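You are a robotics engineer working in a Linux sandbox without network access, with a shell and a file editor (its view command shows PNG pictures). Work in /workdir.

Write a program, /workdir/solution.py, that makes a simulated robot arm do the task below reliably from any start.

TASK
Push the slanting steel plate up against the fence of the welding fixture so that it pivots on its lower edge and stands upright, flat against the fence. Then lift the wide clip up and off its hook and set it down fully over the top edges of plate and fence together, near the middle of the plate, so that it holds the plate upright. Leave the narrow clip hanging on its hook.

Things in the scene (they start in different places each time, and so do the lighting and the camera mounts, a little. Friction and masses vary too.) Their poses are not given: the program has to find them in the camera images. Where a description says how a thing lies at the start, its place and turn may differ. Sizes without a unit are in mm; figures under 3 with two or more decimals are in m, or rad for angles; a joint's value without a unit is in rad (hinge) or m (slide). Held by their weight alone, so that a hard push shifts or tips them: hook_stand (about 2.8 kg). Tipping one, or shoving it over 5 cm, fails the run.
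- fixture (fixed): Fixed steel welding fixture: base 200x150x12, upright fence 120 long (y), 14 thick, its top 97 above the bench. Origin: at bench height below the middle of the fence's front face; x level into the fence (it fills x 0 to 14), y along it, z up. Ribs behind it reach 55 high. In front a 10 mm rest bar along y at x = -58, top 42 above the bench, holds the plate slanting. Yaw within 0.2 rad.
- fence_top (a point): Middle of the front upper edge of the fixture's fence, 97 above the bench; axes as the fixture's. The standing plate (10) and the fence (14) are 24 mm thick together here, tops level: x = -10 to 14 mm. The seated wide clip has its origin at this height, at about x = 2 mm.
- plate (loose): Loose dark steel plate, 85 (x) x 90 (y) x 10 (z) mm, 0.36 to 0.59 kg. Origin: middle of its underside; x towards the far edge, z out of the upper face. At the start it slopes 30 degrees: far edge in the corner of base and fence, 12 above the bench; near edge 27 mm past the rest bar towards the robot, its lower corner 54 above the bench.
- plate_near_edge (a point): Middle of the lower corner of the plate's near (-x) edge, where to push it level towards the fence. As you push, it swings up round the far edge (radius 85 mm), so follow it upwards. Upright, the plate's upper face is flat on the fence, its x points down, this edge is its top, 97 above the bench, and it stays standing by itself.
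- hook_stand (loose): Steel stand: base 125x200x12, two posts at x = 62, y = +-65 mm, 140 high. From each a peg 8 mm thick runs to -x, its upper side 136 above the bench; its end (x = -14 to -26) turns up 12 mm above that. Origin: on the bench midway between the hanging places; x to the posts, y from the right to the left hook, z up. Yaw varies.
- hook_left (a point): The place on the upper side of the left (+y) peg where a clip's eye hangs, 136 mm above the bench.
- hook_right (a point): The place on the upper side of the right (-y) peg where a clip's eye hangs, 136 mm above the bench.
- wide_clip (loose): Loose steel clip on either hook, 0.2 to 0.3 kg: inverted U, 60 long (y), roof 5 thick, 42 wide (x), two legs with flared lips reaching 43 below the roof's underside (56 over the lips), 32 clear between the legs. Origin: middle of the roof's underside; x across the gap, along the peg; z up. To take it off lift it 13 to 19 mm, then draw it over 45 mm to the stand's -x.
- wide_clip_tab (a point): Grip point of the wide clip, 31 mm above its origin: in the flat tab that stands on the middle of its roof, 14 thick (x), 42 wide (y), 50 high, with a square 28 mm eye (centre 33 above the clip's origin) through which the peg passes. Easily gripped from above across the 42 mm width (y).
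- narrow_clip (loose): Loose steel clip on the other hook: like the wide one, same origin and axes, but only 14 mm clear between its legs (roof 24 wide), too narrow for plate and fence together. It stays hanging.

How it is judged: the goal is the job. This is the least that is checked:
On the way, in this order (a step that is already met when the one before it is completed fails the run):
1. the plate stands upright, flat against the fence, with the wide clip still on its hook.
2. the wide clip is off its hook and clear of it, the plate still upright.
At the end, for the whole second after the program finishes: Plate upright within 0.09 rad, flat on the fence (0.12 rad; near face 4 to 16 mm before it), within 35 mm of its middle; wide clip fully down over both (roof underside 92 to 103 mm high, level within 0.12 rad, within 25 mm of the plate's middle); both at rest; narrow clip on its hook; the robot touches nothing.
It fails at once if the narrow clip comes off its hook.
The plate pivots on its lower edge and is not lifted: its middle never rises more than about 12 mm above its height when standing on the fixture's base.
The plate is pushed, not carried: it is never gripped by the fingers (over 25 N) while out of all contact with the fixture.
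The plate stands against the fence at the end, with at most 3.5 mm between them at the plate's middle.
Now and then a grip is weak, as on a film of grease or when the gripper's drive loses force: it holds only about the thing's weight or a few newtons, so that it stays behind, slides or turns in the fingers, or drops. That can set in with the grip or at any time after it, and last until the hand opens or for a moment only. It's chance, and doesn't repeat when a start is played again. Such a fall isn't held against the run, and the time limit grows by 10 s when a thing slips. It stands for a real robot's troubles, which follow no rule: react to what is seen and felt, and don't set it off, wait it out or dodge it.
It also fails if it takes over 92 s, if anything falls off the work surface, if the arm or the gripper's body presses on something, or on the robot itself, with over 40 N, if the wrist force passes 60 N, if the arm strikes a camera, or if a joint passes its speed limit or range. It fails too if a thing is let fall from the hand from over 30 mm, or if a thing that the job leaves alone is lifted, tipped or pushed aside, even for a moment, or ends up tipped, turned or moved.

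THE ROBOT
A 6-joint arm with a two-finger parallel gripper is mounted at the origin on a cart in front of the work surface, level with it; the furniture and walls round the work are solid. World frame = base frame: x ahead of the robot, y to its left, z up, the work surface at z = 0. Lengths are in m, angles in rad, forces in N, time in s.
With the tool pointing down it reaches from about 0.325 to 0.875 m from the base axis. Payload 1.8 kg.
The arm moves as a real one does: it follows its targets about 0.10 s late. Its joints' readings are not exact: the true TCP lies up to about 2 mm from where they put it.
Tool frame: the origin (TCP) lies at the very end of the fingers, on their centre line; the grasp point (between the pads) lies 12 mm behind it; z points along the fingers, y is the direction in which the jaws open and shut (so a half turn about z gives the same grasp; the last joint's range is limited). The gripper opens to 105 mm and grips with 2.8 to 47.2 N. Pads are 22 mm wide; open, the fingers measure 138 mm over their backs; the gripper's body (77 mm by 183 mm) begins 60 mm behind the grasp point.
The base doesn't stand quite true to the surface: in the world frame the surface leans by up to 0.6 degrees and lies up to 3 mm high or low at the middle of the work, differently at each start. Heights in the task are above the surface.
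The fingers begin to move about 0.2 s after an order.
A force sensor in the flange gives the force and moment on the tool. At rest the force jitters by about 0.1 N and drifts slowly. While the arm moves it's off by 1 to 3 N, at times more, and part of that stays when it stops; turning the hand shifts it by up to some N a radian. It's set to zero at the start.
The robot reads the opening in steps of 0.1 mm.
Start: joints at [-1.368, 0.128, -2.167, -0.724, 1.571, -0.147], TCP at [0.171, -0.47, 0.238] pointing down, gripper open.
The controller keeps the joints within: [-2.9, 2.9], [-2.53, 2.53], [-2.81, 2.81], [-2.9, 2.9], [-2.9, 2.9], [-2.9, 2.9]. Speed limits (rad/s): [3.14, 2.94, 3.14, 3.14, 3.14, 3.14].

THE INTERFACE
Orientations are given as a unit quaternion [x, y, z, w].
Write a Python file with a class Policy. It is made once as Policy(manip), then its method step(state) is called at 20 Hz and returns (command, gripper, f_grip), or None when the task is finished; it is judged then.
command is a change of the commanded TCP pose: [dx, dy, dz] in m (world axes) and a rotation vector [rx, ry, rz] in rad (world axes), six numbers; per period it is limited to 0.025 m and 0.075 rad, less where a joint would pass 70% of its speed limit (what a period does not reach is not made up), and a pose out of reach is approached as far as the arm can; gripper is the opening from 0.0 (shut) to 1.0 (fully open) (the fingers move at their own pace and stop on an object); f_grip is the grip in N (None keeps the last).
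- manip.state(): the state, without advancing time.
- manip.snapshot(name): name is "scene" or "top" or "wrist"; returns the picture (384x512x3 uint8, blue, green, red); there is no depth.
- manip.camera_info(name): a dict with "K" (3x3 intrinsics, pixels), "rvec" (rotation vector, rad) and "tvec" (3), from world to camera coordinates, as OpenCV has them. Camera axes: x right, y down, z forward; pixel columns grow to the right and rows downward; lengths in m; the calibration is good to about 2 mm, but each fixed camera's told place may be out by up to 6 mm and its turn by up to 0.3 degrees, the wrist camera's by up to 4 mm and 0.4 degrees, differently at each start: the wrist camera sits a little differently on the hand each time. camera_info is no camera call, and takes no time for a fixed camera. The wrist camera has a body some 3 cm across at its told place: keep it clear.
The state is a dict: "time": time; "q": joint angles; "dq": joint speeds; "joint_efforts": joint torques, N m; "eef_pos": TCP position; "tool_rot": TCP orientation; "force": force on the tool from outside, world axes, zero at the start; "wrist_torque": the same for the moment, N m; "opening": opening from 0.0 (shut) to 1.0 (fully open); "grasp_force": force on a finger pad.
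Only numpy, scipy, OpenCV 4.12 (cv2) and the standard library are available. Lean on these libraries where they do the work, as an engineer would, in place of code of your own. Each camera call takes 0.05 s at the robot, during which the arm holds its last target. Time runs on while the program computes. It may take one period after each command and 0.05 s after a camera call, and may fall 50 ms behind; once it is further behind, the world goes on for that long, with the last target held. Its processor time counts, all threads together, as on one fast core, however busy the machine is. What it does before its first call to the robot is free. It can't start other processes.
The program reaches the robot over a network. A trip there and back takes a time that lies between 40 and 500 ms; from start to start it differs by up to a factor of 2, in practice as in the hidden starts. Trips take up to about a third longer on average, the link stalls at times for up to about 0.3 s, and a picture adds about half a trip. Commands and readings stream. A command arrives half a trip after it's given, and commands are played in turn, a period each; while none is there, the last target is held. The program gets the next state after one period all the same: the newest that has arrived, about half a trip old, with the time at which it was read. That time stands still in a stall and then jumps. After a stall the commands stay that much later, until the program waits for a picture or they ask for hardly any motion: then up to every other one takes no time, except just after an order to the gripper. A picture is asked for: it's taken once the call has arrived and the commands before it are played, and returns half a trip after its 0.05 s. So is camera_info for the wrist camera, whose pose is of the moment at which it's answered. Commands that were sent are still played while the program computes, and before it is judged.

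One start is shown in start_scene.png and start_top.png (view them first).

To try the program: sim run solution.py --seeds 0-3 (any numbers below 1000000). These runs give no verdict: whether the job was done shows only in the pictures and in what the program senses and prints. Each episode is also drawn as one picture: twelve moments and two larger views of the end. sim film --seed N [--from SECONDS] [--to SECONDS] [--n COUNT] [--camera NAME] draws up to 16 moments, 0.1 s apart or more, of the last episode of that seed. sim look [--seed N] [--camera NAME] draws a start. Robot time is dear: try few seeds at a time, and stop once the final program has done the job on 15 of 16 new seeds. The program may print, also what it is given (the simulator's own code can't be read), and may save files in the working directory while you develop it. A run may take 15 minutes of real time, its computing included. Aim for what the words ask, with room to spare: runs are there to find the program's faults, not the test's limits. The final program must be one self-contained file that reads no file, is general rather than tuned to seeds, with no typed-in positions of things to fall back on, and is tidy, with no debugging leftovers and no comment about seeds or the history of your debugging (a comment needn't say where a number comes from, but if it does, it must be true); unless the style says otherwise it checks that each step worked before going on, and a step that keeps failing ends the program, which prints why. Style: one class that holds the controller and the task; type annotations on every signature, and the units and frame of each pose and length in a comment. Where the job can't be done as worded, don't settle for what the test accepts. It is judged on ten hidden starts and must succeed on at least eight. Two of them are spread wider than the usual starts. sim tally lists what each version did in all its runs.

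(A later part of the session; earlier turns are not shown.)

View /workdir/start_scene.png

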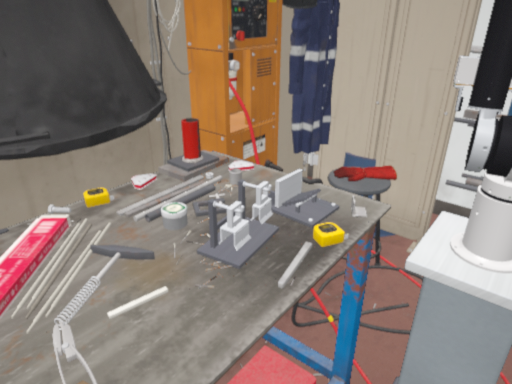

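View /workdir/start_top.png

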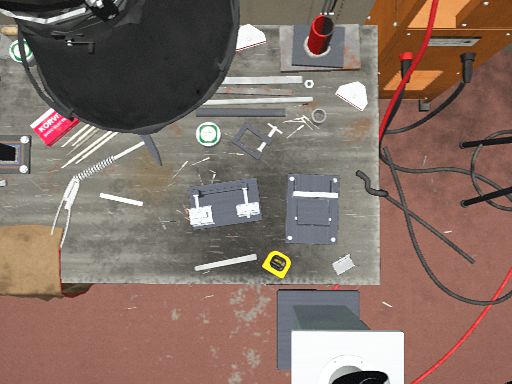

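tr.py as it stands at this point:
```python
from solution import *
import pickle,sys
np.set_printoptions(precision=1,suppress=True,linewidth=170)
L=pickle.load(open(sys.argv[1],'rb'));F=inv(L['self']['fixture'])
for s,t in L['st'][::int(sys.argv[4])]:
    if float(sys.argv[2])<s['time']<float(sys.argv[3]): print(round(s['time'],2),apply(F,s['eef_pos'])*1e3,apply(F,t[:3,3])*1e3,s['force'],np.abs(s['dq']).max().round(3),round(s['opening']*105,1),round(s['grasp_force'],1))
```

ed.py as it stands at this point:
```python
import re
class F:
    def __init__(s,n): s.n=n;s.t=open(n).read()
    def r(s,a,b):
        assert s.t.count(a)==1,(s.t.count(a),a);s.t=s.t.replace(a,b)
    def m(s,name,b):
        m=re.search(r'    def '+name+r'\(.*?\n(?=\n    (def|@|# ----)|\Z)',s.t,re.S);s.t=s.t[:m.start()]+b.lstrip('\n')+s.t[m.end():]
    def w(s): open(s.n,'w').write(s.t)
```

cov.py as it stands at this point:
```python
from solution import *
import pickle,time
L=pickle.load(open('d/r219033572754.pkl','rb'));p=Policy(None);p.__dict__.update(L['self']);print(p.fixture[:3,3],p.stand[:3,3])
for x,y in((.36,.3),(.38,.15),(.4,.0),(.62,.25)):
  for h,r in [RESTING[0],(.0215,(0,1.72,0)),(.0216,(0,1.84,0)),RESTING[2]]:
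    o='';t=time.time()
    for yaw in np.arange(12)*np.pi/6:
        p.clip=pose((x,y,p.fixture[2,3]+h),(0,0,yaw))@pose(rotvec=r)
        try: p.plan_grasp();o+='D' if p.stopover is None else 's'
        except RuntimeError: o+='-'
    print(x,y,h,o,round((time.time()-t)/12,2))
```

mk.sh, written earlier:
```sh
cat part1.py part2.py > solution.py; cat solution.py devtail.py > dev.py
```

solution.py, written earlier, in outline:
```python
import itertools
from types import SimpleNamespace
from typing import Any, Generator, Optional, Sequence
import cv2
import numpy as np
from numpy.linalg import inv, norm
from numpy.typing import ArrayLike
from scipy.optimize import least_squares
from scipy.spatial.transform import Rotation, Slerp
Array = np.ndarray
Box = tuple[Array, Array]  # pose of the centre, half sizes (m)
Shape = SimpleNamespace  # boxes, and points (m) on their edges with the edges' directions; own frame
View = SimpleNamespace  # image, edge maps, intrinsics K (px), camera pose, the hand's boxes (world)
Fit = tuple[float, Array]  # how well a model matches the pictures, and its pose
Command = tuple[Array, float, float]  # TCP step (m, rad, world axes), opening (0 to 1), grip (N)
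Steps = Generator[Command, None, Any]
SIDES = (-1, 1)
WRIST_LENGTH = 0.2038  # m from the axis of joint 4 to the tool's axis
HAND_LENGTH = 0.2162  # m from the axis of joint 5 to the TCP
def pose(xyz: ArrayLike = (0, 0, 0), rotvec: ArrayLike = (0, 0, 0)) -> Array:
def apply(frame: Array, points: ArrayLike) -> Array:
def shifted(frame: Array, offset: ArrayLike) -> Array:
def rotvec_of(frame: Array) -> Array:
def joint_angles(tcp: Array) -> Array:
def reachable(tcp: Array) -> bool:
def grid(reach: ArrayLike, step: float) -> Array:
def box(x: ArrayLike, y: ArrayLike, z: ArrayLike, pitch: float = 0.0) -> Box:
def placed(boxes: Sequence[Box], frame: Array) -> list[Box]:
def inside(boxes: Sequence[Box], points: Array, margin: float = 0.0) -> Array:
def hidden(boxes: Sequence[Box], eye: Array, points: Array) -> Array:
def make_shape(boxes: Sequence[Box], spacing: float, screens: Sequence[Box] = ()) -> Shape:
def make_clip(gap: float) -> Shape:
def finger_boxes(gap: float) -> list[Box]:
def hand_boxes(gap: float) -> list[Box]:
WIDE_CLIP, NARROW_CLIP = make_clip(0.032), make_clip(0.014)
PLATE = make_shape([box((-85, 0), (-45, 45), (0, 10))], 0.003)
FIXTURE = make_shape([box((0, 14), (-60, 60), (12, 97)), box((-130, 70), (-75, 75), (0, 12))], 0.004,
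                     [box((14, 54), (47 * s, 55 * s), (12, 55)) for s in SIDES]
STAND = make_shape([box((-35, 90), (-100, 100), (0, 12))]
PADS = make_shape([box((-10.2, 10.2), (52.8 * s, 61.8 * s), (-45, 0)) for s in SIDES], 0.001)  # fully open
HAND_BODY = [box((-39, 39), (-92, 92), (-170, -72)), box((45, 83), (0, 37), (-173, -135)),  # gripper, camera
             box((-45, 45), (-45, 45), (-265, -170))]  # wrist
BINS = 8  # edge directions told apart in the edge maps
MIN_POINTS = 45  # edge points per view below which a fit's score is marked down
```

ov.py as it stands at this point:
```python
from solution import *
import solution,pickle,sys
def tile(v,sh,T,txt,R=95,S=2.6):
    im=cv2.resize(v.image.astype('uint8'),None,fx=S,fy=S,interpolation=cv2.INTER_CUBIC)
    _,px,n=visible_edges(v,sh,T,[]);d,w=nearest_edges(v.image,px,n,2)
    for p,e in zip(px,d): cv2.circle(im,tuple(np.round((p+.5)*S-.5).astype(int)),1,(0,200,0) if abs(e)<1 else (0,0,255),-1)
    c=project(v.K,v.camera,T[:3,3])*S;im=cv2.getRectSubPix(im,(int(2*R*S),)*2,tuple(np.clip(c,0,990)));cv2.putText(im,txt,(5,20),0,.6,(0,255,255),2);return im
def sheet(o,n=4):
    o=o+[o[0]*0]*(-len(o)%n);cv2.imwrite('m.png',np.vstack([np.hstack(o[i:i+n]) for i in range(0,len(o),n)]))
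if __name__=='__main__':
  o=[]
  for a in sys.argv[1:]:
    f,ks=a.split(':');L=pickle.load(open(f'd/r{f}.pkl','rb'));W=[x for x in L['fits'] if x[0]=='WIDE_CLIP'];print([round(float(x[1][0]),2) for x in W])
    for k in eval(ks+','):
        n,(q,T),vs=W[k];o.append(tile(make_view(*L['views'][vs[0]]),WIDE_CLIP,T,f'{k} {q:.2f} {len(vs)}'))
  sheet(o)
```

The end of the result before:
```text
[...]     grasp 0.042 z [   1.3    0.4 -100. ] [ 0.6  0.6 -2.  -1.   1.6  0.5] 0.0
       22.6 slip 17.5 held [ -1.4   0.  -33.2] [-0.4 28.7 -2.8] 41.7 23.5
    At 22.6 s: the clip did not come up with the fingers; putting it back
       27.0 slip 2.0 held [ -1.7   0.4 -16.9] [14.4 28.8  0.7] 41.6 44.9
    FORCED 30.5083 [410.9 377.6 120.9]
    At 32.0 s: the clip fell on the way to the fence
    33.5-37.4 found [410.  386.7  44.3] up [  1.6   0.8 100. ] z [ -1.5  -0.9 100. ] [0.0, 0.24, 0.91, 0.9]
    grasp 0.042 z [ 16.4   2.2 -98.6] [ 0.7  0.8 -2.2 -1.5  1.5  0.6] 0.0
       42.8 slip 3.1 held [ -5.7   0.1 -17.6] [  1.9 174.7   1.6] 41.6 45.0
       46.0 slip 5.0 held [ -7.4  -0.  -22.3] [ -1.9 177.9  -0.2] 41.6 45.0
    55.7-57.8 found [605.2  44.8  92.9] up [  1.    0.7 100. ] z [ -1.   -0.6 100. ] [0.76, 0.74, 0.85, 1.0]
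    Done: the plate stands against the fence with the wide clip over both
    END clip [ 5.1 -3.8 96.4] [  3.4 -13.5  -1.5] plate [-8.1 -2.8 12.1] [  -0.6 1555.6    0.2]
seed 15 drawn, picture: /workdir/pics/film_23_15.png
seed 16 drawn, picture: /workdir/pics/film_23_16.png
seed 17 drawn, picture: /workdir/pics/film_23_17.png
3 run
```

```bash
cd /workdir; export OPENBLAS_NUM_THREADS=1; python3 tr.py d/r219738074747.pkl 19.2 31 2 | cut -c1-120; echo;  python3 tr.py d/r219852250721.pkl 20.6 27.3 2;echo; python3 tr.py d/r219852250721.pkl 42 46.3 2
```

```text
19.23 [-96.7 267.4 103.1] [-96.6 268.2 103.3] [ 1.7 -1.   0.4] 0.001 66.1 0.0
19.32 [-96.7 267.4 103.1] [-96.6 268.2 103.3] [ 1.5 -0.9  0.6] 0.003 58.3 0.0
19.43 [-96.7 267.5 103.2] [-96.6 268.2 103.3] [ 5.  -5.4  1.2] 0.047 41.7 17.8
19.53 [-96.7 267.5 103.1] [-96.6 268.2 103.3] [ 1.2 -0.9  1.7] 0.002 41.7 18.0
19.62 [-96.7 267.5 103.1] [-96.6 268.2 103.3] [ 1.1 -1.4  1.5] 0.002 41.7 18.0
20.08 [-96.6 267.6 103.6] [-96.6 268.2 104. ] [ 1.5 -1.1 -1. ] 0.008 41.7 18.6
20.2 [-96.5 267.7 104. ] [-96.6 268.2 107.3] [ 1.6 -1.1 -1.3] 0.003 41.7 18.6
20.3 [-96.5 267.7 104.4] [-96.6 268.2 111.3] [ 1.3 -1.2 -1.4] 0.017 41.7 18.6
20.39 [-96.  268.1 106.6] [-96.6 268.2 115.3] [ 1.7 -0.9 -1.6] 0.07 41.7 18.6
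20.5 [-96.7 267.5 110. ] [-96.6 268.2 118.7] [ 2.1 -0.8 -2.2] 0.143 41.7 18.6
20.59 [-97.4 266.9 113.5] [-96.6 268.2 119.3] [ 1.4 -0.8 -2. ] 0.134 41.7 18.6
20.69 [-98.1 266.3 116.9] [-96.6 268.2 119.3] [ 1.3 -1.  -2. ] 0.1 41.7 18.6
20.78 [-98.  266.3 119.2] [-96.6 268.2 119.3] [ 1.5 -1.6 -1.8] 0.035 41.7 18.6
20.9 [-97.2 267.1 120.3] [-96.6 268.2 119.3] [ 1.5 -1.5 -2.2] 0.012 41.7 18.6
21.37 [-96.3 267.8 121.1] [-96.6 268.2 118.6] [ 1.3 -1.4 -2.3] 0.001 41.7 18.6
21.47 [-96.3 267.8 121.2] [-96.6 268.2 117.1] [ 1.2 -1.6 -2.2] 0.002 41.7 18.6
21.55 [-96.3 267.8 121.2] [-96.6 268.2 115.6] [ 1.2 -1.3 -2.2] 0.002 41.7 18.6
21.66 [-96.3 267.8 121. ] [-96.6 268.2 114.1] [ 0.8 -1.7  2.2] 0.018 41.7 18.6
21.76 [-96.5 267.7 119.1] [-96.6 268.2 112.6] [ 0.7 -1.4  1.8] 0.068 41.7 18.6
21.88 [-96.  268.  116.7] [-96.6 268.2 111.1] [ 1.4 -1.8  2.1] 0.06 41.7 18.6
21.95 [-95.8 268.2 115.3] [-96.6 268.2 109.6] [ 1.7 -1.8  2.4] 0.058 41.7 18.6
22.05 [-95.4 268.5 113.9] [-96.6 268.2 108.1] [ 1.7 -1.9  1.9] 0.051 41.7 18.6
22.18 [-95.  268.9 112.4] [-96.6 268.2 106.6] [ 1.4 -1.9  2.4] 0.048 41.7 18.6
22.27 [-94.8 269.1 111.3] [-96.6 268.2 105.1] [ 1.4 -1.8  2.3] 0.048 41.7 18.6
22.38 [-94.7 269.2 109.8] [-96.6 268.2 103.8] [ 1.2 -0.8  2.3] 0.05 41.7 18.6
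22.48 [-95.4 268.6 107.6] [-96.6 268.2 103.3] [ 1.7 -0.4  1.8] 0.045 41.7 18.6
22.57 [-95.9 268.2 105.7] [-96.6 268.2 103.3] [ 1.4 -1.   1.6] 0.032 41.7 18.6
22.67 [-96.2 268.  104.5] [-96.6 268.2 103.3] [ 1.4 -0.2  1.7] 0.013 41.7 18.6
22.75 [-96.3 267.9 104.2] [-96.6 268.2 103.3] [ 1.4 -0.6  1.9] 0.005 41.7 18.6
22.87 [-96.4 267.8 104.2] [-96.6 268.2 103.3] [ 2.  -0.5  1.8] 0.002 41.7 18.6
22.98 [-96.4 267.8 104.1] [-96.6 268.2 103.3] [ 1.6 -0.5  2. ] 0.002 41.7 18.6
23.07 [-96.4 267.6 104. ] [-96.6 268.2 103.3] [ 1.1 -1.6  0. ] 0.035 43.1 0.0
23.18 [-96.6 267.3 103.8] [-96.6 268.2 103.3] [ 1.3 -1.2  0.3] 0.002 59.2 0.0
23.27 [-96.6 267.3 103.8] [-96.6 268.2 103.3] [ 1.  -1.7  0.3] 0.003 65.1 0.0
23.38 [-96.6 267.3 103.8] [-96.6 268.2 103.3] [ 1.1 -1.3  0.3] 0.001 65.9 0.0
23.47 [-96.6 267.3 103.8] [-96.6 268.2 103.3] [ 1.2 -1.4  0.2] 0.004 65.9 0.0
23.57 [-96.6 267.3 103.8] [-96.6 268.2 103.3] [ 1.4 -1.5  0.3] 0.002 66.1 0.0
23.66 [-96.6 267.3 103.8] [-96.6 268.2 103.3] [ 1.1 -1.5  0.2] 0.003 66.1 0.0
23.77 [-96.6 267.3 103.8] [-96.6 268.2 103.3] [ 1.3 -1.5  0.3] 0.002 66.1 0.0
23.86 [-96.6 267.3 103.8] [-96.6 268.2 103.3] [ 1.4 -1.4  0.2] 0.003 66.1 0.0
23.98 [-96.6 267.3 103.8] [-96.6 268.2 103.3] [ 1.4 -1.4  0.3] 0.002 66.1 0.0
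24.07 [-96.6 267.3 103.8] [-96.6 268.2 103.3] [ 1.1 -1.4  0.2] 0.002 58.3 0.0
24.18 [-96.5 267.3 103.8] [-96.6 268.2 103.3] [ 0.9 -0.6  1. ] 0.01 41.8 17.9
24.26 [-96.5 267.3 103.8] [-96.6 268.2 103.3] [ 1.3 -1.7  1.1] 0.003 41.8 17.9
24.37 [-96.5 267.3 103.8] [-96.6 268.2 103.3] [ 1.5 -1.7  0.7] 0.001 41.8 17.9
24.85 [-96.5 267.3 103.8] [-96.6 268.2 104. ] [ 1.1 -1.1  0.7] 0.002 41.6 44.9
24.95 [-96.5 267.3 103.8] [-96.6 268.2 107.3] [ 1.  -1.2  0.3] 0.005 41.7 21.0
25.05 [-96.5 267.3 103.8] [-96.6 268.2 111.3] [ 1.2 -1.   0.5] 0.001 41.7 18.0
25.14 [-96.5 267.3 103.9] [-96.6 268.2 115.3] [ 1.  -1.1 -1.8] 0.018 41.7 18.0
25.26 [-97.6 266.4 106.2] [-96.6 268.2 118.7] [ 1.2 -1.1 -2.3] 0.141 41.7 18.0
25.34 [-97.9 266.1 110.5] [-96.6 268.2 119.3] [ 1.6 -1.4 -2.3] 0.142 41.7 18.0
25.46 [-98.3 265.7 116.2] [-96.6 268.2 119.3] [ 1.5 -1.8 -1.7] 0.101 41.7 18.0
25.55 [-98.  265.9 118.9] [-96.6 268.2 119.3] [ 0.9 -0.9 -1.2] 0.031 41.7 18.0
25.65 [-97.2 266.6 119.9] [-96.6 268.2 119.3] [ 1.2 -0.8 -1.4] 0.017 41.7 18.0
26.09 [-96.2 267.5 120.9] [-96.6 268.2 119.1] [ 0.9 -0.6 -1.8] 0.003 41.7 18.0
26.2 [-96.2 267.5 120.9] [-96.6 268.2 117.8] [ 1.3 -1.  -1.6] 0.002 41.7 18.0
26.28 [-96.3 267.7 120.9] [-96.6 268.2 116.3] [ 1.  -1.  -1.5] 0.008 41.7 18.0
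26.4 [-96.3 267.7 120.9] [-96.6 268.2 114.8] [ 1.  -1.  -1.6] 0.002 41.7 18.0
26.49 [-96.4 267.6 120.2] [-96.6 268.2 113.3] [ 1.1 -0.3  2.2] 0.036 41.7 18.0
26.58 [-96.1 267.8 118.6] [-96.6 268.2 111.8] [ 1.2 -1.8  2.3] 0.071 41.7 18.0
26.7 [-95.8 268.1 116.1] [-96.6 268.2 110.3] [ 1.  -1.7  2.6] 0.055 41.7 18.0
26.8 [-95.5 268.4 114.6] [-96.6 268.2 108.8] [ 1.1 -1.8  1.9] 0.054 41.7 18.0
26.91 [-95.1 268.7 113.2] [-96.6 268.2 107.3] [ 1.1 -2.5  2.5] 0.05 41.7 18.0
27.0 [-94.8 268.9 112.1] [-96.6 268.2 105.8] [ 1.2 -1.8  2. ] 0.047 41.7 18.0
27.09 [-94.6 269.1 110.9] [-96.6 268.2 104.3] [ 1.8 -1.7  2. ] 0.046 41.7 18.0
27.21 [-95.1 268.9 108.8] [-96.6 268.2 103.4] [ 1.7 -0.3  2.1] 0.044 41.7 18.0
27.3 [-95.7 268.5 106.8] [-96.6 268.2 103.3] [ 1.8 -0.6  2. ] 0.044 41.7 18.0
27.41 [-96.1 268.1 105. ] [-96.6 268.2 103.3] [ 1.6 -0.1  2. ] 0.027 41.7 18.0
27.5 [-96.3 267.9 104.2] [-96.6 268.2 103.3] [1.5 0.  2.1] 0.005 41.7 18.0
27.6 [-96.4 267.9 104.1] [-96.6 268.2 103.3] [ 1.9 -0.5  1.9] 0.002 41.7 18.0
27.71 [-96.4 267.8 104.1] [-96.6 268.2 103.3] [ 1.6 -0.5  2. ] 0.002 41.7 18.0
27.81 [-96.5 267.8 104.1] [-96.6 268.2 103.3] [ 1.6 -0.4  2.1] 0.003 41.7 18.0
27.91 [-96.6 267.7 103.9] [-96.6 268.2 103.3] [ 1.2 -1.2  0. ] 0.006 43.9 0.0
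27.95 [-96.7 267.6 103.8] [-96.6 268.2 103.3] [ 1.4 -0.9  0.1] 0.007 49.5 0.0
28.1 [-96.8 267.5 103.7] [-96.6 268.2 103.3] [ 1.5 -1.2  0.2] 0.001 65.0 0.0
28.2 [-96.8 267.5 103.7] [-96.6 268.2 103.3] [ 1.3 -1.   0.6] 0.002 65.9 0.0
28.3 [-96.8 267.5 103.7] [-96.6 268.2 103.3] [ 1.4 -1.1  0.4] 0.003 65.9 0.0
28.41 [-96.8 267.5 103.7] [-96.6 268.2 103.3] [ 1.6 -0.9  0.2] 0.003 66.1 0.0
28.48 [-96.8 267.5 103.7] [-96.6 268.2 103.3] [ 1.4 -1.2  0.4] 0.002 66.1 0.0
28.58 [-96.8 267.5 103.7] [-96.6 268.2 103.3] [ 1.4 -1.   0.6] 0.002 66.1 0.0
28.7 [-96.8 267.5 103.7] [-96.6 268.2 103.3] [ 1.5 -1.2  0.4] 0.002 66.1 0.0
28.8 [-96.8 267.5 103.7] [-96.6 268.2 103.3] [ 1.6 -1.   0.6] 0.002 66.1 0.0
28.88 [-96.8 267.5 103.7] [-96.6 268.2 103.3] [ 1.4 -1.   0.5] 0.003 61.9 0.0
28.98 [-96.8 267.5 103.7] [-96.6 268.2 103.3] [ 1.6 -1.1  0.6] 0.003 45.3 0.0
29.1 [-96.7 267.4 103.8] [-96.6 268.2 103.3] [ 1.5 -0.9  0.8] 0.001 41.7 18.0
29.2 [-96.7 267.4 103.8] [-96.6 268.2 103.3] [ 1.7 -0.9  0.8] 0.001 41.7 18.0
29.31 [-96.7 267.4 103.8] [-96.6 268.2 103.3] [ 1.3 -0.9  0.8] 0.002 41.7 18.0
29.78 [-96.7 267.4 103.8] [-96.6 268.2 105.3] [ 1.3 -0.9  0.9] 0.001 41.6 44.9
29.9 [-96.7 267.4 103.8] [-96.6 268.2 109.3] [ 1.7 -0.8  0.6] 0.001 41.6 44.9
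30.01 [-96.7 267.4 103.8] [-96.6 268.2 113.3] [ 1.5 -0.8  0.4] 0.003 41.6 44.9
30.07 [-96.8 267.3 104.2] [-96.6 268.2 117.3] [ 1.8 -0.7 -1.8] 0.105 41.6 44.9
30.21 [-97.9 266.4 109.3] [-96.6 268.2 119.3] [ 1.  -0.8 -2.1] 0.126 41.6 44.9
30.3 [-97.7 266.5 113.1] [-96.6 268.2 119.3] [ 1.5 -1.  -2.2] 0.083 41.6 44.9
30.41 [-98.6 265.7 115.3] [-96.6 268.2 119.3] [ 1.3 -1.7 -2.2] 0.096 41.6 44.9
30.5 [-98.1 266.1 118.3] [-96.6 268.2 119.3] [ 0.9 -1.1 -1.6] 0.042 41.6 44.9
30.61 [-97.1 267.  120. ] [-96.6 268.2 119.3] [ 1.1 -1.2 -2.2] 0.014 41.6 44.9

20.64 [-139.2  328.1  105.5] [-139.1  328.8  105.5] [-2.1 -2.3  0.9] 0.002 41.7 18.0
20.75 [-139.2  328.1  105.4] [-139.1  328.8  105.5] [-1.6 -2.   0.1] 0.002 41.7 18.0
21.32 [-139.1  328.1  106. ] [-139.1  328.8  107.5] [-2.1 -2.4 -2.4] 0.009 41.7 23.5
21.42 [-139.   328.2  106.3] [-139.1  328.8  111.5] [-1.9 -2.3 -2.2] 0.002 41.7 23.5
21.49 [-139.   328.2  106.4] [-139.2  328.8  115.5] [-1.8 -2.4 -2.6] 0.004 41.7 23.5
21.61 [-138.7  328.4  107.8] [-139.2  328.8  119.5] [-2.2 -2.6 -2.6] 0.044 41.7 23.5
21.7 [-138.8  328.4  110.8] [-139.2  328.8  121.5] [-2.1 -1.8 -2.7] 0.136 41.7 23.5
21.8 [-139.7  327.8  114.5] [-139.2  328.8  121.5] [-2.3 -2.  -2.2] 0.129 41.7 23.5
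21.93 [-140.7  327.1  118.8] [-139.2  328.8  121.5] [-1.7 -2.2 -2.2] 0.103 41.7 23.5
22.0 [-141.   326.9  120.6] [-139.2  328.8  121.5] [-1.9 -2.2 -2.5] 0.054 41.7 23.5
22.1 [-140.2  327.4  122.1] [-139.2  328.8  121.5] [-1.9 -2.1 -2.4] 0.026 41.7 23.5
22.68 [-138.9  328.4  123.3] [-139.2  328.8  121.3] [-2.2 -2.  -2.3] 0.002 41.7 23.5
22.8 [-138.9  328.4  123.4] [-139.2  328.8  120. ] [-2.2 -2.1 -2.2] 0.002 41.7 23.5
22.89 [-138.9  328.4  123.4] [-139.2  328.8  118.5] [-2.3 -2.1 -2.1] 0.002 41.7 23.5
22.99 [-138.9  328.4  123.4] [-139.2  328.8  117. ] [-2.3 -1.9 -2.3] 0.001 41.7 23.5
23.09 [-138.8  328.4  123.3] [-139.2  328.8  115.5] [-2.9 -2.3  1.2] 0.013 41.7 23.5
23.18 [-139.1  328.3  121.9] [-139.1  328.8  114. ] [-2.1 -1.5  2.6] 0.045 41.7 23.5
23.28 [-138.6  328.4  119.8] [-139.1  328.8  112.5] [-1.8 -2.5  2.5] 0.061 41.7 23.5
23.38 [-138.2  328.5  117.9] [-139.1  328.8  111. ] [-2.2 -3.   2.8] 0.054 41.7 23.5
23.5 [-137.8  328.8  116.2] [-138.9  328.8  111.9] [-2.3 -3.   2.8] 0.049 41.7 23.5
23.59 [-137.5  329.   115.1] [-138.1  328.7  116.4] [-2.2 -3.1  3. ] 0.046 41.7 23.5
23.69 [-137.2  329.2  113.9] [-138.   328.7  117. ] [-2.1 -3.3  2.8] 0.038 41.7 23.5
23.8 [-137.1  329.3  113.2] [-138.   328.7  117. ] [-1.7 -2.9  1.5] 0.005 41.7 23.5
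23.89 [-137.2  329.3  113.3] [-138.   328.7  117. ] [-1.5 -2.1 -1.6] 0.018 41.7 23.5
24.0 [-137.6  328.8  114.5] [-138.   328.7  117. ] [-2.  -2.1 -2.2] 0.043 41.7 23.5
24.1 [-138.   328.4  115.8] [-138.   328.7  117. ] [-1.8 -1.9 -2. ] 0.03 41.7 23.5
24.2 [-138.1  328.4  116.7] [-138.   328.7  117. ] [-1.5 -2.1 -2. ] 0.02 41.7 23.5
24.3 [-138.1  328.4  117.3] [-138.   328.7  117. ] [-1.6 -2.1 -2. ] 0.008 41.7 23.5
24.39 [-138.1  328.4  117.5] [-138.   328.7  117. ] [-1.7 -2.3 -1.9] 0.005 41.7 23.5
24.48 [-138.   328.3  117.7] [-138.   328.7  117. ] [-1.8 -2.1 -2.2] 0.006 41.7 23.5
24.59 [-138.   328.2  117.8] [-138.   328.7  117. ] [-1.6 -2.3 -1.8] 0.003 41.7 23.5
24.7 [-138.   328.3  117.8] [-138.   328.7  117. ] [-2.1 -2.3 -0.2] 0.006 42.0 0.1
24.78 [-137.9  328.3  118.1] [-138.   328.7  117. ] [-1.4 -2.2  0.5] 0.006 52.1 0.0
24.9 [-137.9  328.3  118.2] [-138.   328.7  117. ] [-1.1 -2.   0.5] 0.002 64.6 0.0
24.98 [-137.9  328.3  118.2] [-138.3  328.7  114. ] [-1.7 -2.1  0.3] 0.004 65.8 0.0
25.07 [-137.9  328.3  118.2] [-138.9  328.8  108.2] [-1.7 -1.9  0.4] 0.003 65.9 0.0
25.19 [-137.9  328.3  118.2] [-139.1  328.8  105.5] [-1.7 -1.8  0.2] 0.001 66.1 0.0
25.29 [-137.9  328.3  118.2] [-139.1  328.8  105.5] [-1.4 -1.8 -0.1] 0.002 66.1 0.0
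25.4 [-138.   328.2  116. ] [-139.1  328.8  105.5] [-2.  -2.2  0.6] 0.15 66.1 0.0
25.5 [-138.7  327.7  109.8] [-139.1  328.8  105.5] [-1.4 -2.4  0.3] 0.108 66.1 0.0
25.57 [-139.2  327.3  106.7] [-139.1  328.8  105.5] [-1.9 -2.   0.3] 0.045 66.1 0.0
25.7 [-139.   327.5  106.3] [-139.1  328.8  105.5] [-2.1 -2.   0.5] 0.015 66.1 0.0
25.79 [-139.   327.8  106.4] [-139.1  328.8  105.5] [-2.1 -2.   0.1] 0.005 66.1 0.0
25.89 [-139.   327.9  106.5] [-139.1  328.8  105.5] [-2.1 -2.1  0.2] 0.005 66.1 0.0
26.0 [-139.   328.   106.5] [-139.1  328.8  105.5] [-2.  -2.3  0.2] 0.002 66.1 0.0
26.07 [-139.   328.   106.6] [-139.1  328.8  105.5] [-1.9 -2.2  0.3] 0.002 66.1 0.0
26.18 [-139.   328.   106.6] [-139.1  328.8  105.5] [-2.1 -2.   0.1] 0.003 66.1 0.0
26.3 [-139.   328.1  106.6] [-139.1  328.8  105.5] [-2.  -1.9 -0. ] 0.002 52.9 0.0
26.4 [-139.   328.1  106.6] [-139.1  328.8  105.5] [-2.2 -2.1  0.5] 0.007 41.8 17.9
26.49 [-139.   328.1  106.6] [-139.1  328.8  105.5] [-2.1 -2.4  1.1] 0.002 41.8 17.9
26.6 [-139.   328.1  106.6] [-139.1  328.8  105.5] [-1.9 -2.2  0.6] 0.002 41.8 17.9
27.15 [-138.8  328.3  106.5] [-139.1  328.8  106.2] [-3.2 -2.8  4.5] 0.002 41.6 44.9
27.26 [-138.8  328.3  106.5] [-139.1  328.8  109.5] [-3.3 -3.3  4.8] 0.002 41.6 44.9

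42.08 [-205.2  327.    61.3] [-205.1  327.7   61.2] [-2.  -1.9  0.4] 0.001 49.9 0.0
42.16 [-205.2  327.1   61.3] [-205.1  327.7   61.2] [-1.3 -1.8  1.5] 0.005 41.7 18.0
42.28 [-205.2  327.    61.3] [-205.1  327.7   61.2] [-1.7 -1.8  2. ] 0.001 41.7 18.0
42.38 [-205.2  327.    61.3] [-205.1  327.7   61.2] [-1.9 -2.   1.8] 0.002 41.7 18.0
42.94 [-205.2  327.    61.3] [-205.1  327.7   61.9] [-1.8 -2.3  1.8] 0.002 41.6 45.0
43.04 [-205.2  327.    61.3] [-205.1  327.7   65.2] [-1.9 -1.8  1.9] 0.003 41.6 45.0
43.13 [-205.2  327.    61.4] [-205.1  327.7   69.2] [-1.9 -2.2 -0.5] 0.006 41.6 45.0
43.23 [-205.   327.2   62.3] [-205.2  327.7   73.2] [-2.2 -2.2 -2.9] 0.036 41.6 45.0
43.34 [-204.   328.1   66.7] [-205.2  327.8   76.5] [-1.4 -2.3 -3.3] 0.129 41.6 45.0
43.44 [-203.7  328.4   71.1] [-205.2  327.8   77.2] [-1.6 -2.2 -3.1] 0.136 41.6 45.0
43.55 [-203.4  328.7   75.9] [-205.2  327.8   77.2] [-1.4 -2.1 -3.4] 0.127 41.6 45.0
43.65 [-203.1  328.9   79.6] [-205.2  327.8   77.2] [-1.7 -1.9 -2.7] 0.078 41.6 45.0
43.75 [-203.1  329.    80.8] [-205.2  327.8   77.2] [-1.5 -2.1 -2.8] 0.015 41.6 45.0
43.85 [-203.2  328.8   80.5] [-205.2  327.8   77.2] [-1.7 -2.  -2.6] 0.003 41.6 45.0
43.94 [-203.6  328.5   80.2] [-205.2  327.8   77.2] [-1.6 -1.8 -3. ] 0.026 41.6 45.0
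44.03 [-204.2  328.    79.7] [-205.2  327.8   77.2] [-1.6 -2.2 -3.1] 0.012 41.6 45.0
44.61 [-204.7  327.6   79.4] [-206.3  327.6   82.1] [-1.1 -2.2 -2.6] 0.001 41.6 45.0
44.72 [-204.7  327.6   79.4] [-208.6  327.2   91.8] [-1.2 -2.  -2.6] 0.002 41.6 45.0
44.82 [-205.   327.4   78.9] [-210.9  326.8  101.5] [-1.2 -2.3 -2.9] 0.04 41.6 45.0
44.91 [-206.8  325.8   77.2] [-213.2  326.4  111. ] [-1.4 -2.  -3.8] 0.173 41.6 45.0
45.02 [-209.1  323.6   83.1] [-214.3  326.2  115.4] [-1.4 -2.  -3.8] 0.347 41.6 45.0
45.12 [-209.1  323.7   97. ] [-214.3  326.2  115.4] [-1.7 -1.7 -2.7] 0.377 41.6 45.0
45.21 [-209.8  323.2  107.9] [-214.3  326.2  115.4] [-2.1 -2.3 -2.5] 0.309 41.6 45.0
45.31 [-210.4  323.1  116.2] [-214.3  326.2  115.4] [-1.3 -1.8 -2.6] 0.141 41.6 45.0
45.41 [-211.7  324.1  117.8] [-214.3  326.2  115.4] [-1.8 -2.1 -3.6] 0.027 41.6 45.0
45.51 [-212.8  324.7  117.5] [-214.3  326.2  115.4] [-1.3 -1.9 -2.9] 0.018 41.7 24.6
45.59 [-213.3  325.2  117.5] [-214.3  326.2  115.4] [-1.3 -1.7 -2.7] 0.011 41.7 22.7
```

```bash
cd /workdir; export OPENBLAS_NUM_THREADS=1; python3 -c "
import pickle,cv2,numpy as np
o=[]
for f,ks in (('219738024395',[-1]),('219851985713',[-1]),('219852167866',[-1]),('219738074747',[-4,-3,-1])):
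  L=pickle.load(open(f'd/r{f}.pkl','rb'));o+=[L['views'][k][0] for k in ks]
print([(round(x[1][0],2),x[1][1][:3,3].round(3)) for x in L['fits'][-30:]], L['st'][-1][0]['eef_pos'])
cv2.imwrite('m.png',np.vstack([np.hstack(o[:3]),np.hstack(o[3:])]))" | sed 's/np.float64//g;s/array//g'
```

View /workdir/m.png

```text
[((0.32), ([0.513, 0.12 , 0.083])), ((0.26), ([0.51 , 0.089, 0.101])), ((0.2), ([0.467, 0.376, 0.086])), ((0.21), ([0.541, 0.1  , 0.04 ])), ((0.19), ([0.54 , 0.103, 0.042])), ((0.23), ([0.544, 0.1  , 0.036])), ((0.13), ([0.537, 0.106, 0.027])), ((0.16), ([0.545, 0.099, 0.021])), ((0.09), ([0.537, 0.095, 0.021])), ((0.16), ([0.547, 0.095, 0.021])), ((0.11), ([0.55 , 0.093, 0.012])), ((0.39), ([0.5  , 0.314, 0.014])), ((0.36), ([0.503, 0.311, 0.012])), ((0.24), ([0.559, 0.092, 0.022])), ((0.2), ([0.556, 0.092, 0.013])), ((0.0), ([0.495, 0.046, 0.09 ])), ((0.42), ([0.516, 0.133, 0.099])), ((0.25), ([0.431, 0.374, 0.088])), ((0.37), ([0.48 , 0.246, 0.037])), ((0.39), ([0.476, 0.247, 0.037])), ((0.4), ([0.471, 0.268, 0.029])), ((0.38), ([0.473, 0.265, 0.034])), ((0.45), ([0.472, 0.284, 0.037])), ((0.5), ([0.472, 0.278, 0.028])), ((0.4), ([0.48 , 0.256, 0.034])), ((0.35), ([0.48 , 0.254, 0.033])), ((0.39), ([0.472, 0.311, 0.038])), ((0.42), ([0.479, 0.305, 0.043])), ((0.42), ([0.468, 0.283, 0.035])), ((0.56), ([0.473, 0.283, 0.028]))] [0.37105214 0.37089796 0.20086568]
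```

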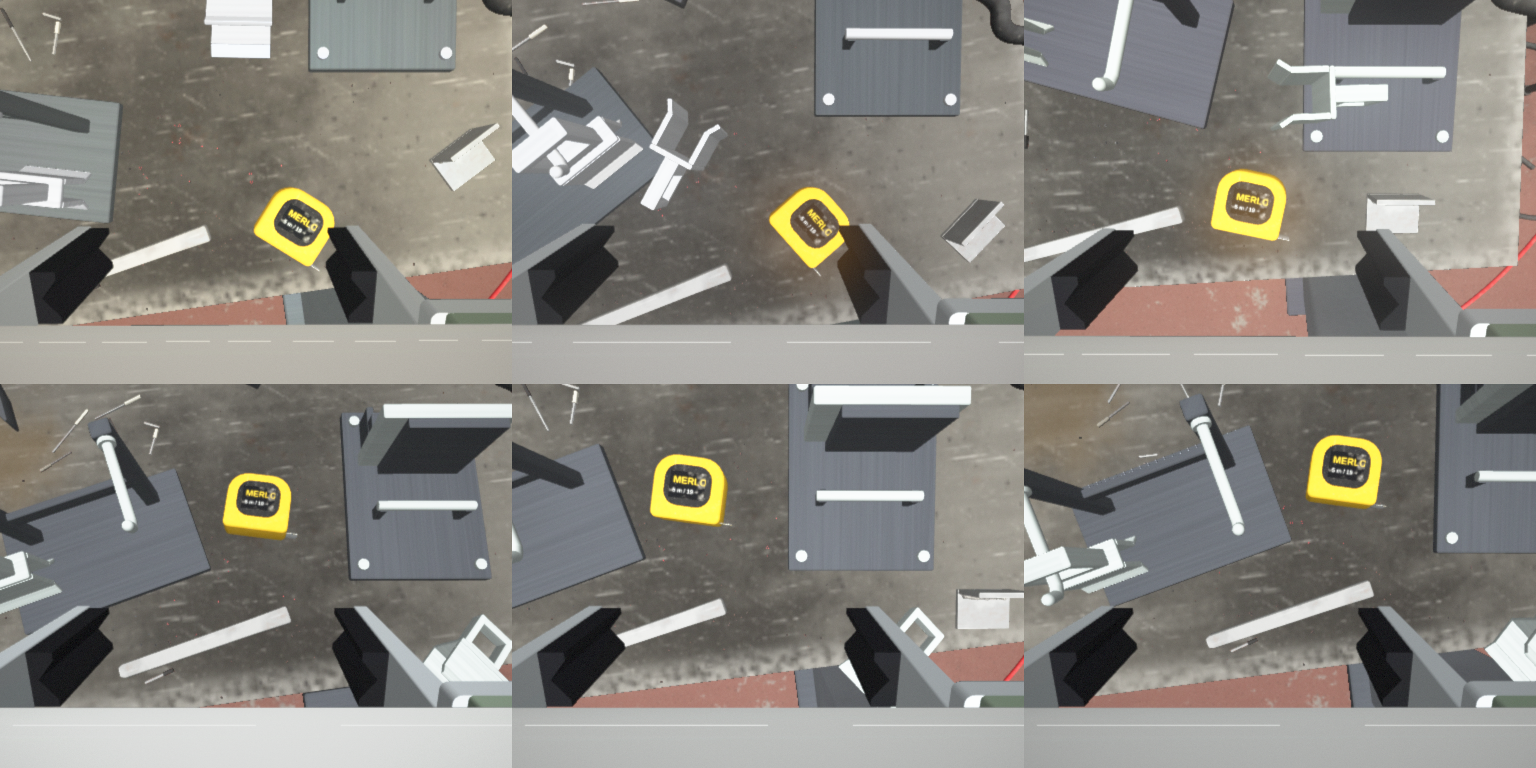

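```bash
cd /workdir; export OPENBLAS_NUM_THREADS=1; python3 - <<'E'
from ed import F
f=F('part2.py')
f.m('plan_grasp','''
    def plan_grasp(self) -> tuple[Array, float]:
        """TCP pose and width (m) of a grip that can seat the clip or, failing that, stand it on the bench."""
        self.seat_yaw, self.stopover = 0.0, None
        seat = self.over_seat(-LIP_DEPTH)
        plan = self.find_grasp(GRIPS[:3], [seat, seat @ pose(rotvec=(0, 0, np.pi))], 0.12)
        if plan:
            self.seat_yaw = plan[2] * np.pi
            return plan[:2]
        places = self.standing_places()
        plan = self.find_grasp(GRIPS, places, 0.06)
        if not plan:
            raise RuntimeError("the wide clip lies where the hand cannot grip it and turn it upright")
        self.stopover = places[plan[2]]
        return plan[:2]
''')
f.m('standing_places','''
    def standing_places(self) -> list[Array]:
        """Upright poses of the clip, at eight yaws each, on some bare patches near stand and fixture."""
        between = np.linspace(self.stand[:3, 3], self.fixture[:3, 3], 9)
        spots = (between[:, None] + grid((0.2, 0, 0), 0.02)).reshape(-1, 3)  # m, world, on the bench
        spots = spots[(spots[:, 0] > between[:, 0].min() - 0.08) & (spots[:, 0] < between[:, 0].max() + 0.02)]
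        clutter = sample_around(self.overview, self.overview.edges.max(0) ** 2, spots, 0.025)
        chosen = []
        for spot in spots[np.argsort(clutter)] + (0, 0, LIP_DEPTH):
            if (len(chosen) < 4 and all(norm(spot - other) > 0.045 for other in chosen)
                    and not self.collides(WIDE_CLIP, pose(spot), 0.016)):
                chosen.append(spot)
        return [pose(spot, (0, 0, yaw)) for spot in chosen for yaw in np.arange(8) * np.pi / 4]
''')
f.m('find_grasp','''
    def find_grasp(self, grips: Sequence[tuple[float, float, float]], goals: Sequence[Array],
                   headroom: float) -> Optional[tuple[Array, float, int]]:
        """The most upright of `grips` that can lower the clip by `headroom` (m) into one of the poses `goals`.

        Returns the TCP pose for picking, the width (m) gripped and the index of the goal.
        """
        def awkwardness(tcp: Array) -> float:
            return np.arccos(min(-tcp[2, 2], 1)) ** 2 + 0.1 * tcp[1, 1]

        def has_room(tcp: Array, hand: Shape) -> bool:
            stops = [tcp, *self.way_out(tcp)]
            return all(map(reachable, stops)) and all(self.hand_fits(hand, stop) for stop in stops)

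        holds, options = [], []
        for rank, (height, yaw, width) in enumerate(grips):
            hand = make_shape(HAND_BODY + finger_boxes(width + SPARE_GAP), 0.008)
            for flip, lean, depth in itertools.product((0, np.pi), np.linspace(-1.65, 1.65, 23), (0.016, 0.004)):
                hold = (pose((0, 0, height), (0, 0, yaw + flip)) @ pose(rotvec=(0, lean, 0))
                        @ DOWN @ pose((0, 0, depth)))  # tool in the clip frame
                pick = self.clip @ hold
                if pick[2, 2] > -0.05 or inside(placed(HAND_BODY[:1], hold), WIDE_CLIP.points, 0.002).any():
                    continue
                cost = awkwardness(pick) + 0.3 * rank - 30 * depth
                options += [(cost + awkwardness(put), len(holds), index, put)
                            for index, put in enumerate(goal @ hold for goal in goals) if put[2, 2] < -0.05]
                holds.append((pick, hand, width))
        can_pick = {}
        for _, number, index, put in sorted(options, key=lambda option: option[0]):
            pick, hand, width = holds[number]
            if number not in can_pick:
                can_pick[number] = has_room(pick, hand)
            if can_pick[number] and reachable(shifted(put, (0, 0, headroom))) and has_room(put, hand):
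                return pick, width, index
        return None
''')
f.r("TAB_WIDTHS = (0.042, 0.014)  # m, along the clip's y and x\n","")
f.r("SPARE_GAP = 0.024","SPARE_GAP = 0.018")
f.r('''# The clip on its lips''','''# Grips on the clip, best first: tab edges, tab faces, legs, ends of the roof.
# Height (m) and yaw (rad) of the tool in the clip frame, and the width gripped (m).
GRIPS = [(TAB_HEIGHT, 0.0, 0.042), (TAB_HEIGHT, np.pi / 2, 0.014), (-0.010, np.pi / 2, 0.042), (0.002, 0.0, 0.060)]
# The clip on its lips''')
f.r("Grip the wide clip by its tab and","Grip the wide clip and")
f.r("close on the clip's tab","close on the clip")
f.r('''            now = np.min([brightness(view, centre + offsets) for view in views], axis=0)
            brightened = offsets[np.argsort(now - brightness(self.overview, centre + offsets))[-500:]]''','''            before, *now = (sample_around(view, view.image.min(2), centre + offsets, 0.01)
                            for view in (self.overview, *views))
            brightened = offsets[np.argsort(np.min(now, axis=0) - before)[-500:]]''')
f.r("in np.arange(most_lean, -0.4, -0.1)","in np.arange(most_lean, -0.6, -0.1)")
f.r("if joint_angles(tcp)[2] > -2.6:","if reachable(tcp) and joint_angles(tcp)[2] > -2.55:")
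f.r("np.array([(0, 0), (0, 0.14), (0, -0.14)])","np.array([(0, 0), (0.08, -0.1), (0, 0.12)])")
f.w()
f=F('part1.py')
a=f.t.index('def brightness');b=f.t.index('def find_base')
f.t=f.t[:a]+'''def sample_around(view: View, chart: Array, points: Array, radius: float) -> Array:
    """Mean of `chart`, a value per pixel of the view, within about `radius` (m) of `points` (m, world)."""
    blur = radius * view.K[0, 0] / norm(points.mean(0) - view.camera[:3, 3])  # px
    pixels = project(view.K, view.camera, points).astype(np.float32)
    return cv2.remap(cv2.GaussianBlur(chart, (0, 0), blur), pixels[None], None, cv2.INTER_LINEAR)[0]


'''+f.t[b:]
f.w()
E
sh mk.sh; cat > cov.py <<'E'
from solution import *
import pickle,time,glob
def dry(p):
    """run the motion plan without physics; returns a letter"""
    try: g,w=p.plan_grasp()
    except RuntimeError: return '-'
    def chk(path,tag):
        pts=p.interpolate([p.target,*path],.2)
        if not all(map(reachable,pts)): raise RuntimeError(tag)
        q=np.array([joint_angles(x) for x in pts])
        if np.abs(np.diff(q,axis=0)).max()>.6: raise RuntimeError(tag.upper())
        p.target=path[-1]
    p.target=pose((p.clip[0,3]-.02,p.clip[1,3],.2))@DOWN;p.held=inv(g)@p.clip;b,a=p.way_out(g)
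    try:
        chk([*p.turning_points(p.target,a),a,b,g,b],'a')
        if p.stopover is None: chk(p.plan_carry(),'c');e=p.over_seat(-LIP_DEPTH)
        else:
            above = shifted(p.stopover, (0, 0, 0.04)) @ inv(p.held);high = [p.raised(t, 0.13) for t in (p.target, above)]
            chk([high[0], *p.turning_points(*high), high[1], above],'u');e=p.stopover
        l=pose((e[0,3]-.04,e[1,3],.2))@DOWN;w=p.way_out(e@inv(p.held));chk([*w,*p.turning_points(w[1],l),l],'l')
    except RuntimeError as e: return str(e)
    return '1' if p.stopover is None else '2'
def load(f):
    L=pickle.load(open(f,'rb'));p=Policy(None);p.__dict__.update(L['self']);p.overview=make_view(*L['top']);return p
for f in ('219738024395','219851985713','219852167866'):
    p=load(f'd/r{f}.pkl');t=time.time();print(dry(p),time.time()-t,[s[:2,3].round(2) for s in p.standing_places()[::8]])
rng=np.random.default_rng(0)
for f in sorted(glob.glob('d/r2197*')+glob.glob('d/r2198*')):
  p=load(f);o='';t=time.time()
  for h,r in [RESTING[0],(.0215,(0,1.72,0)),(.0216,(0,1.84,0)),RESTING[2]]:
    for k in range(7):
        while 1:
            p.clip=pose((rng.uniform(.34,.58),rng.uniform(p.fixture[1,3],p.stand[1,3]+.05),p.fixture[2,3]+h),(0,0,rng.uniform(0,6.3)))@pose(rotvec=r)
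            if not p.collides(WIDE_CLIP,p.clip,0): break
        o+=dry(p)
    o+=' '
  print(o,round((time.time()-t)/28,2))
E
python3 cov.py
```

```text
- 0.2796337604522705 [array([0.54, 0.2 ]), array([0.46, 0.25]), array([0.56, 0.25]), array([0.43, 0.09])]
- 0.4533412456512451 [array([0.54, 0.23]), array([0.42, 0.05]), array([0.42, 0.27]), array([0.56, 0.27])]
c 0.20099711418151855 []
1111111 2211-21 -211222 111111c  0.28
1111111 1211111 12---2U 1111--1  0.29
1111111 -1---1- -1---a- 111-1--  0.3
1111111 2121222 2-112-- 1111111  0.27
1111111 1--111- -----11 1-1a111  0.23
1111111 -112-2a 1121a-- a111111  0.26
```

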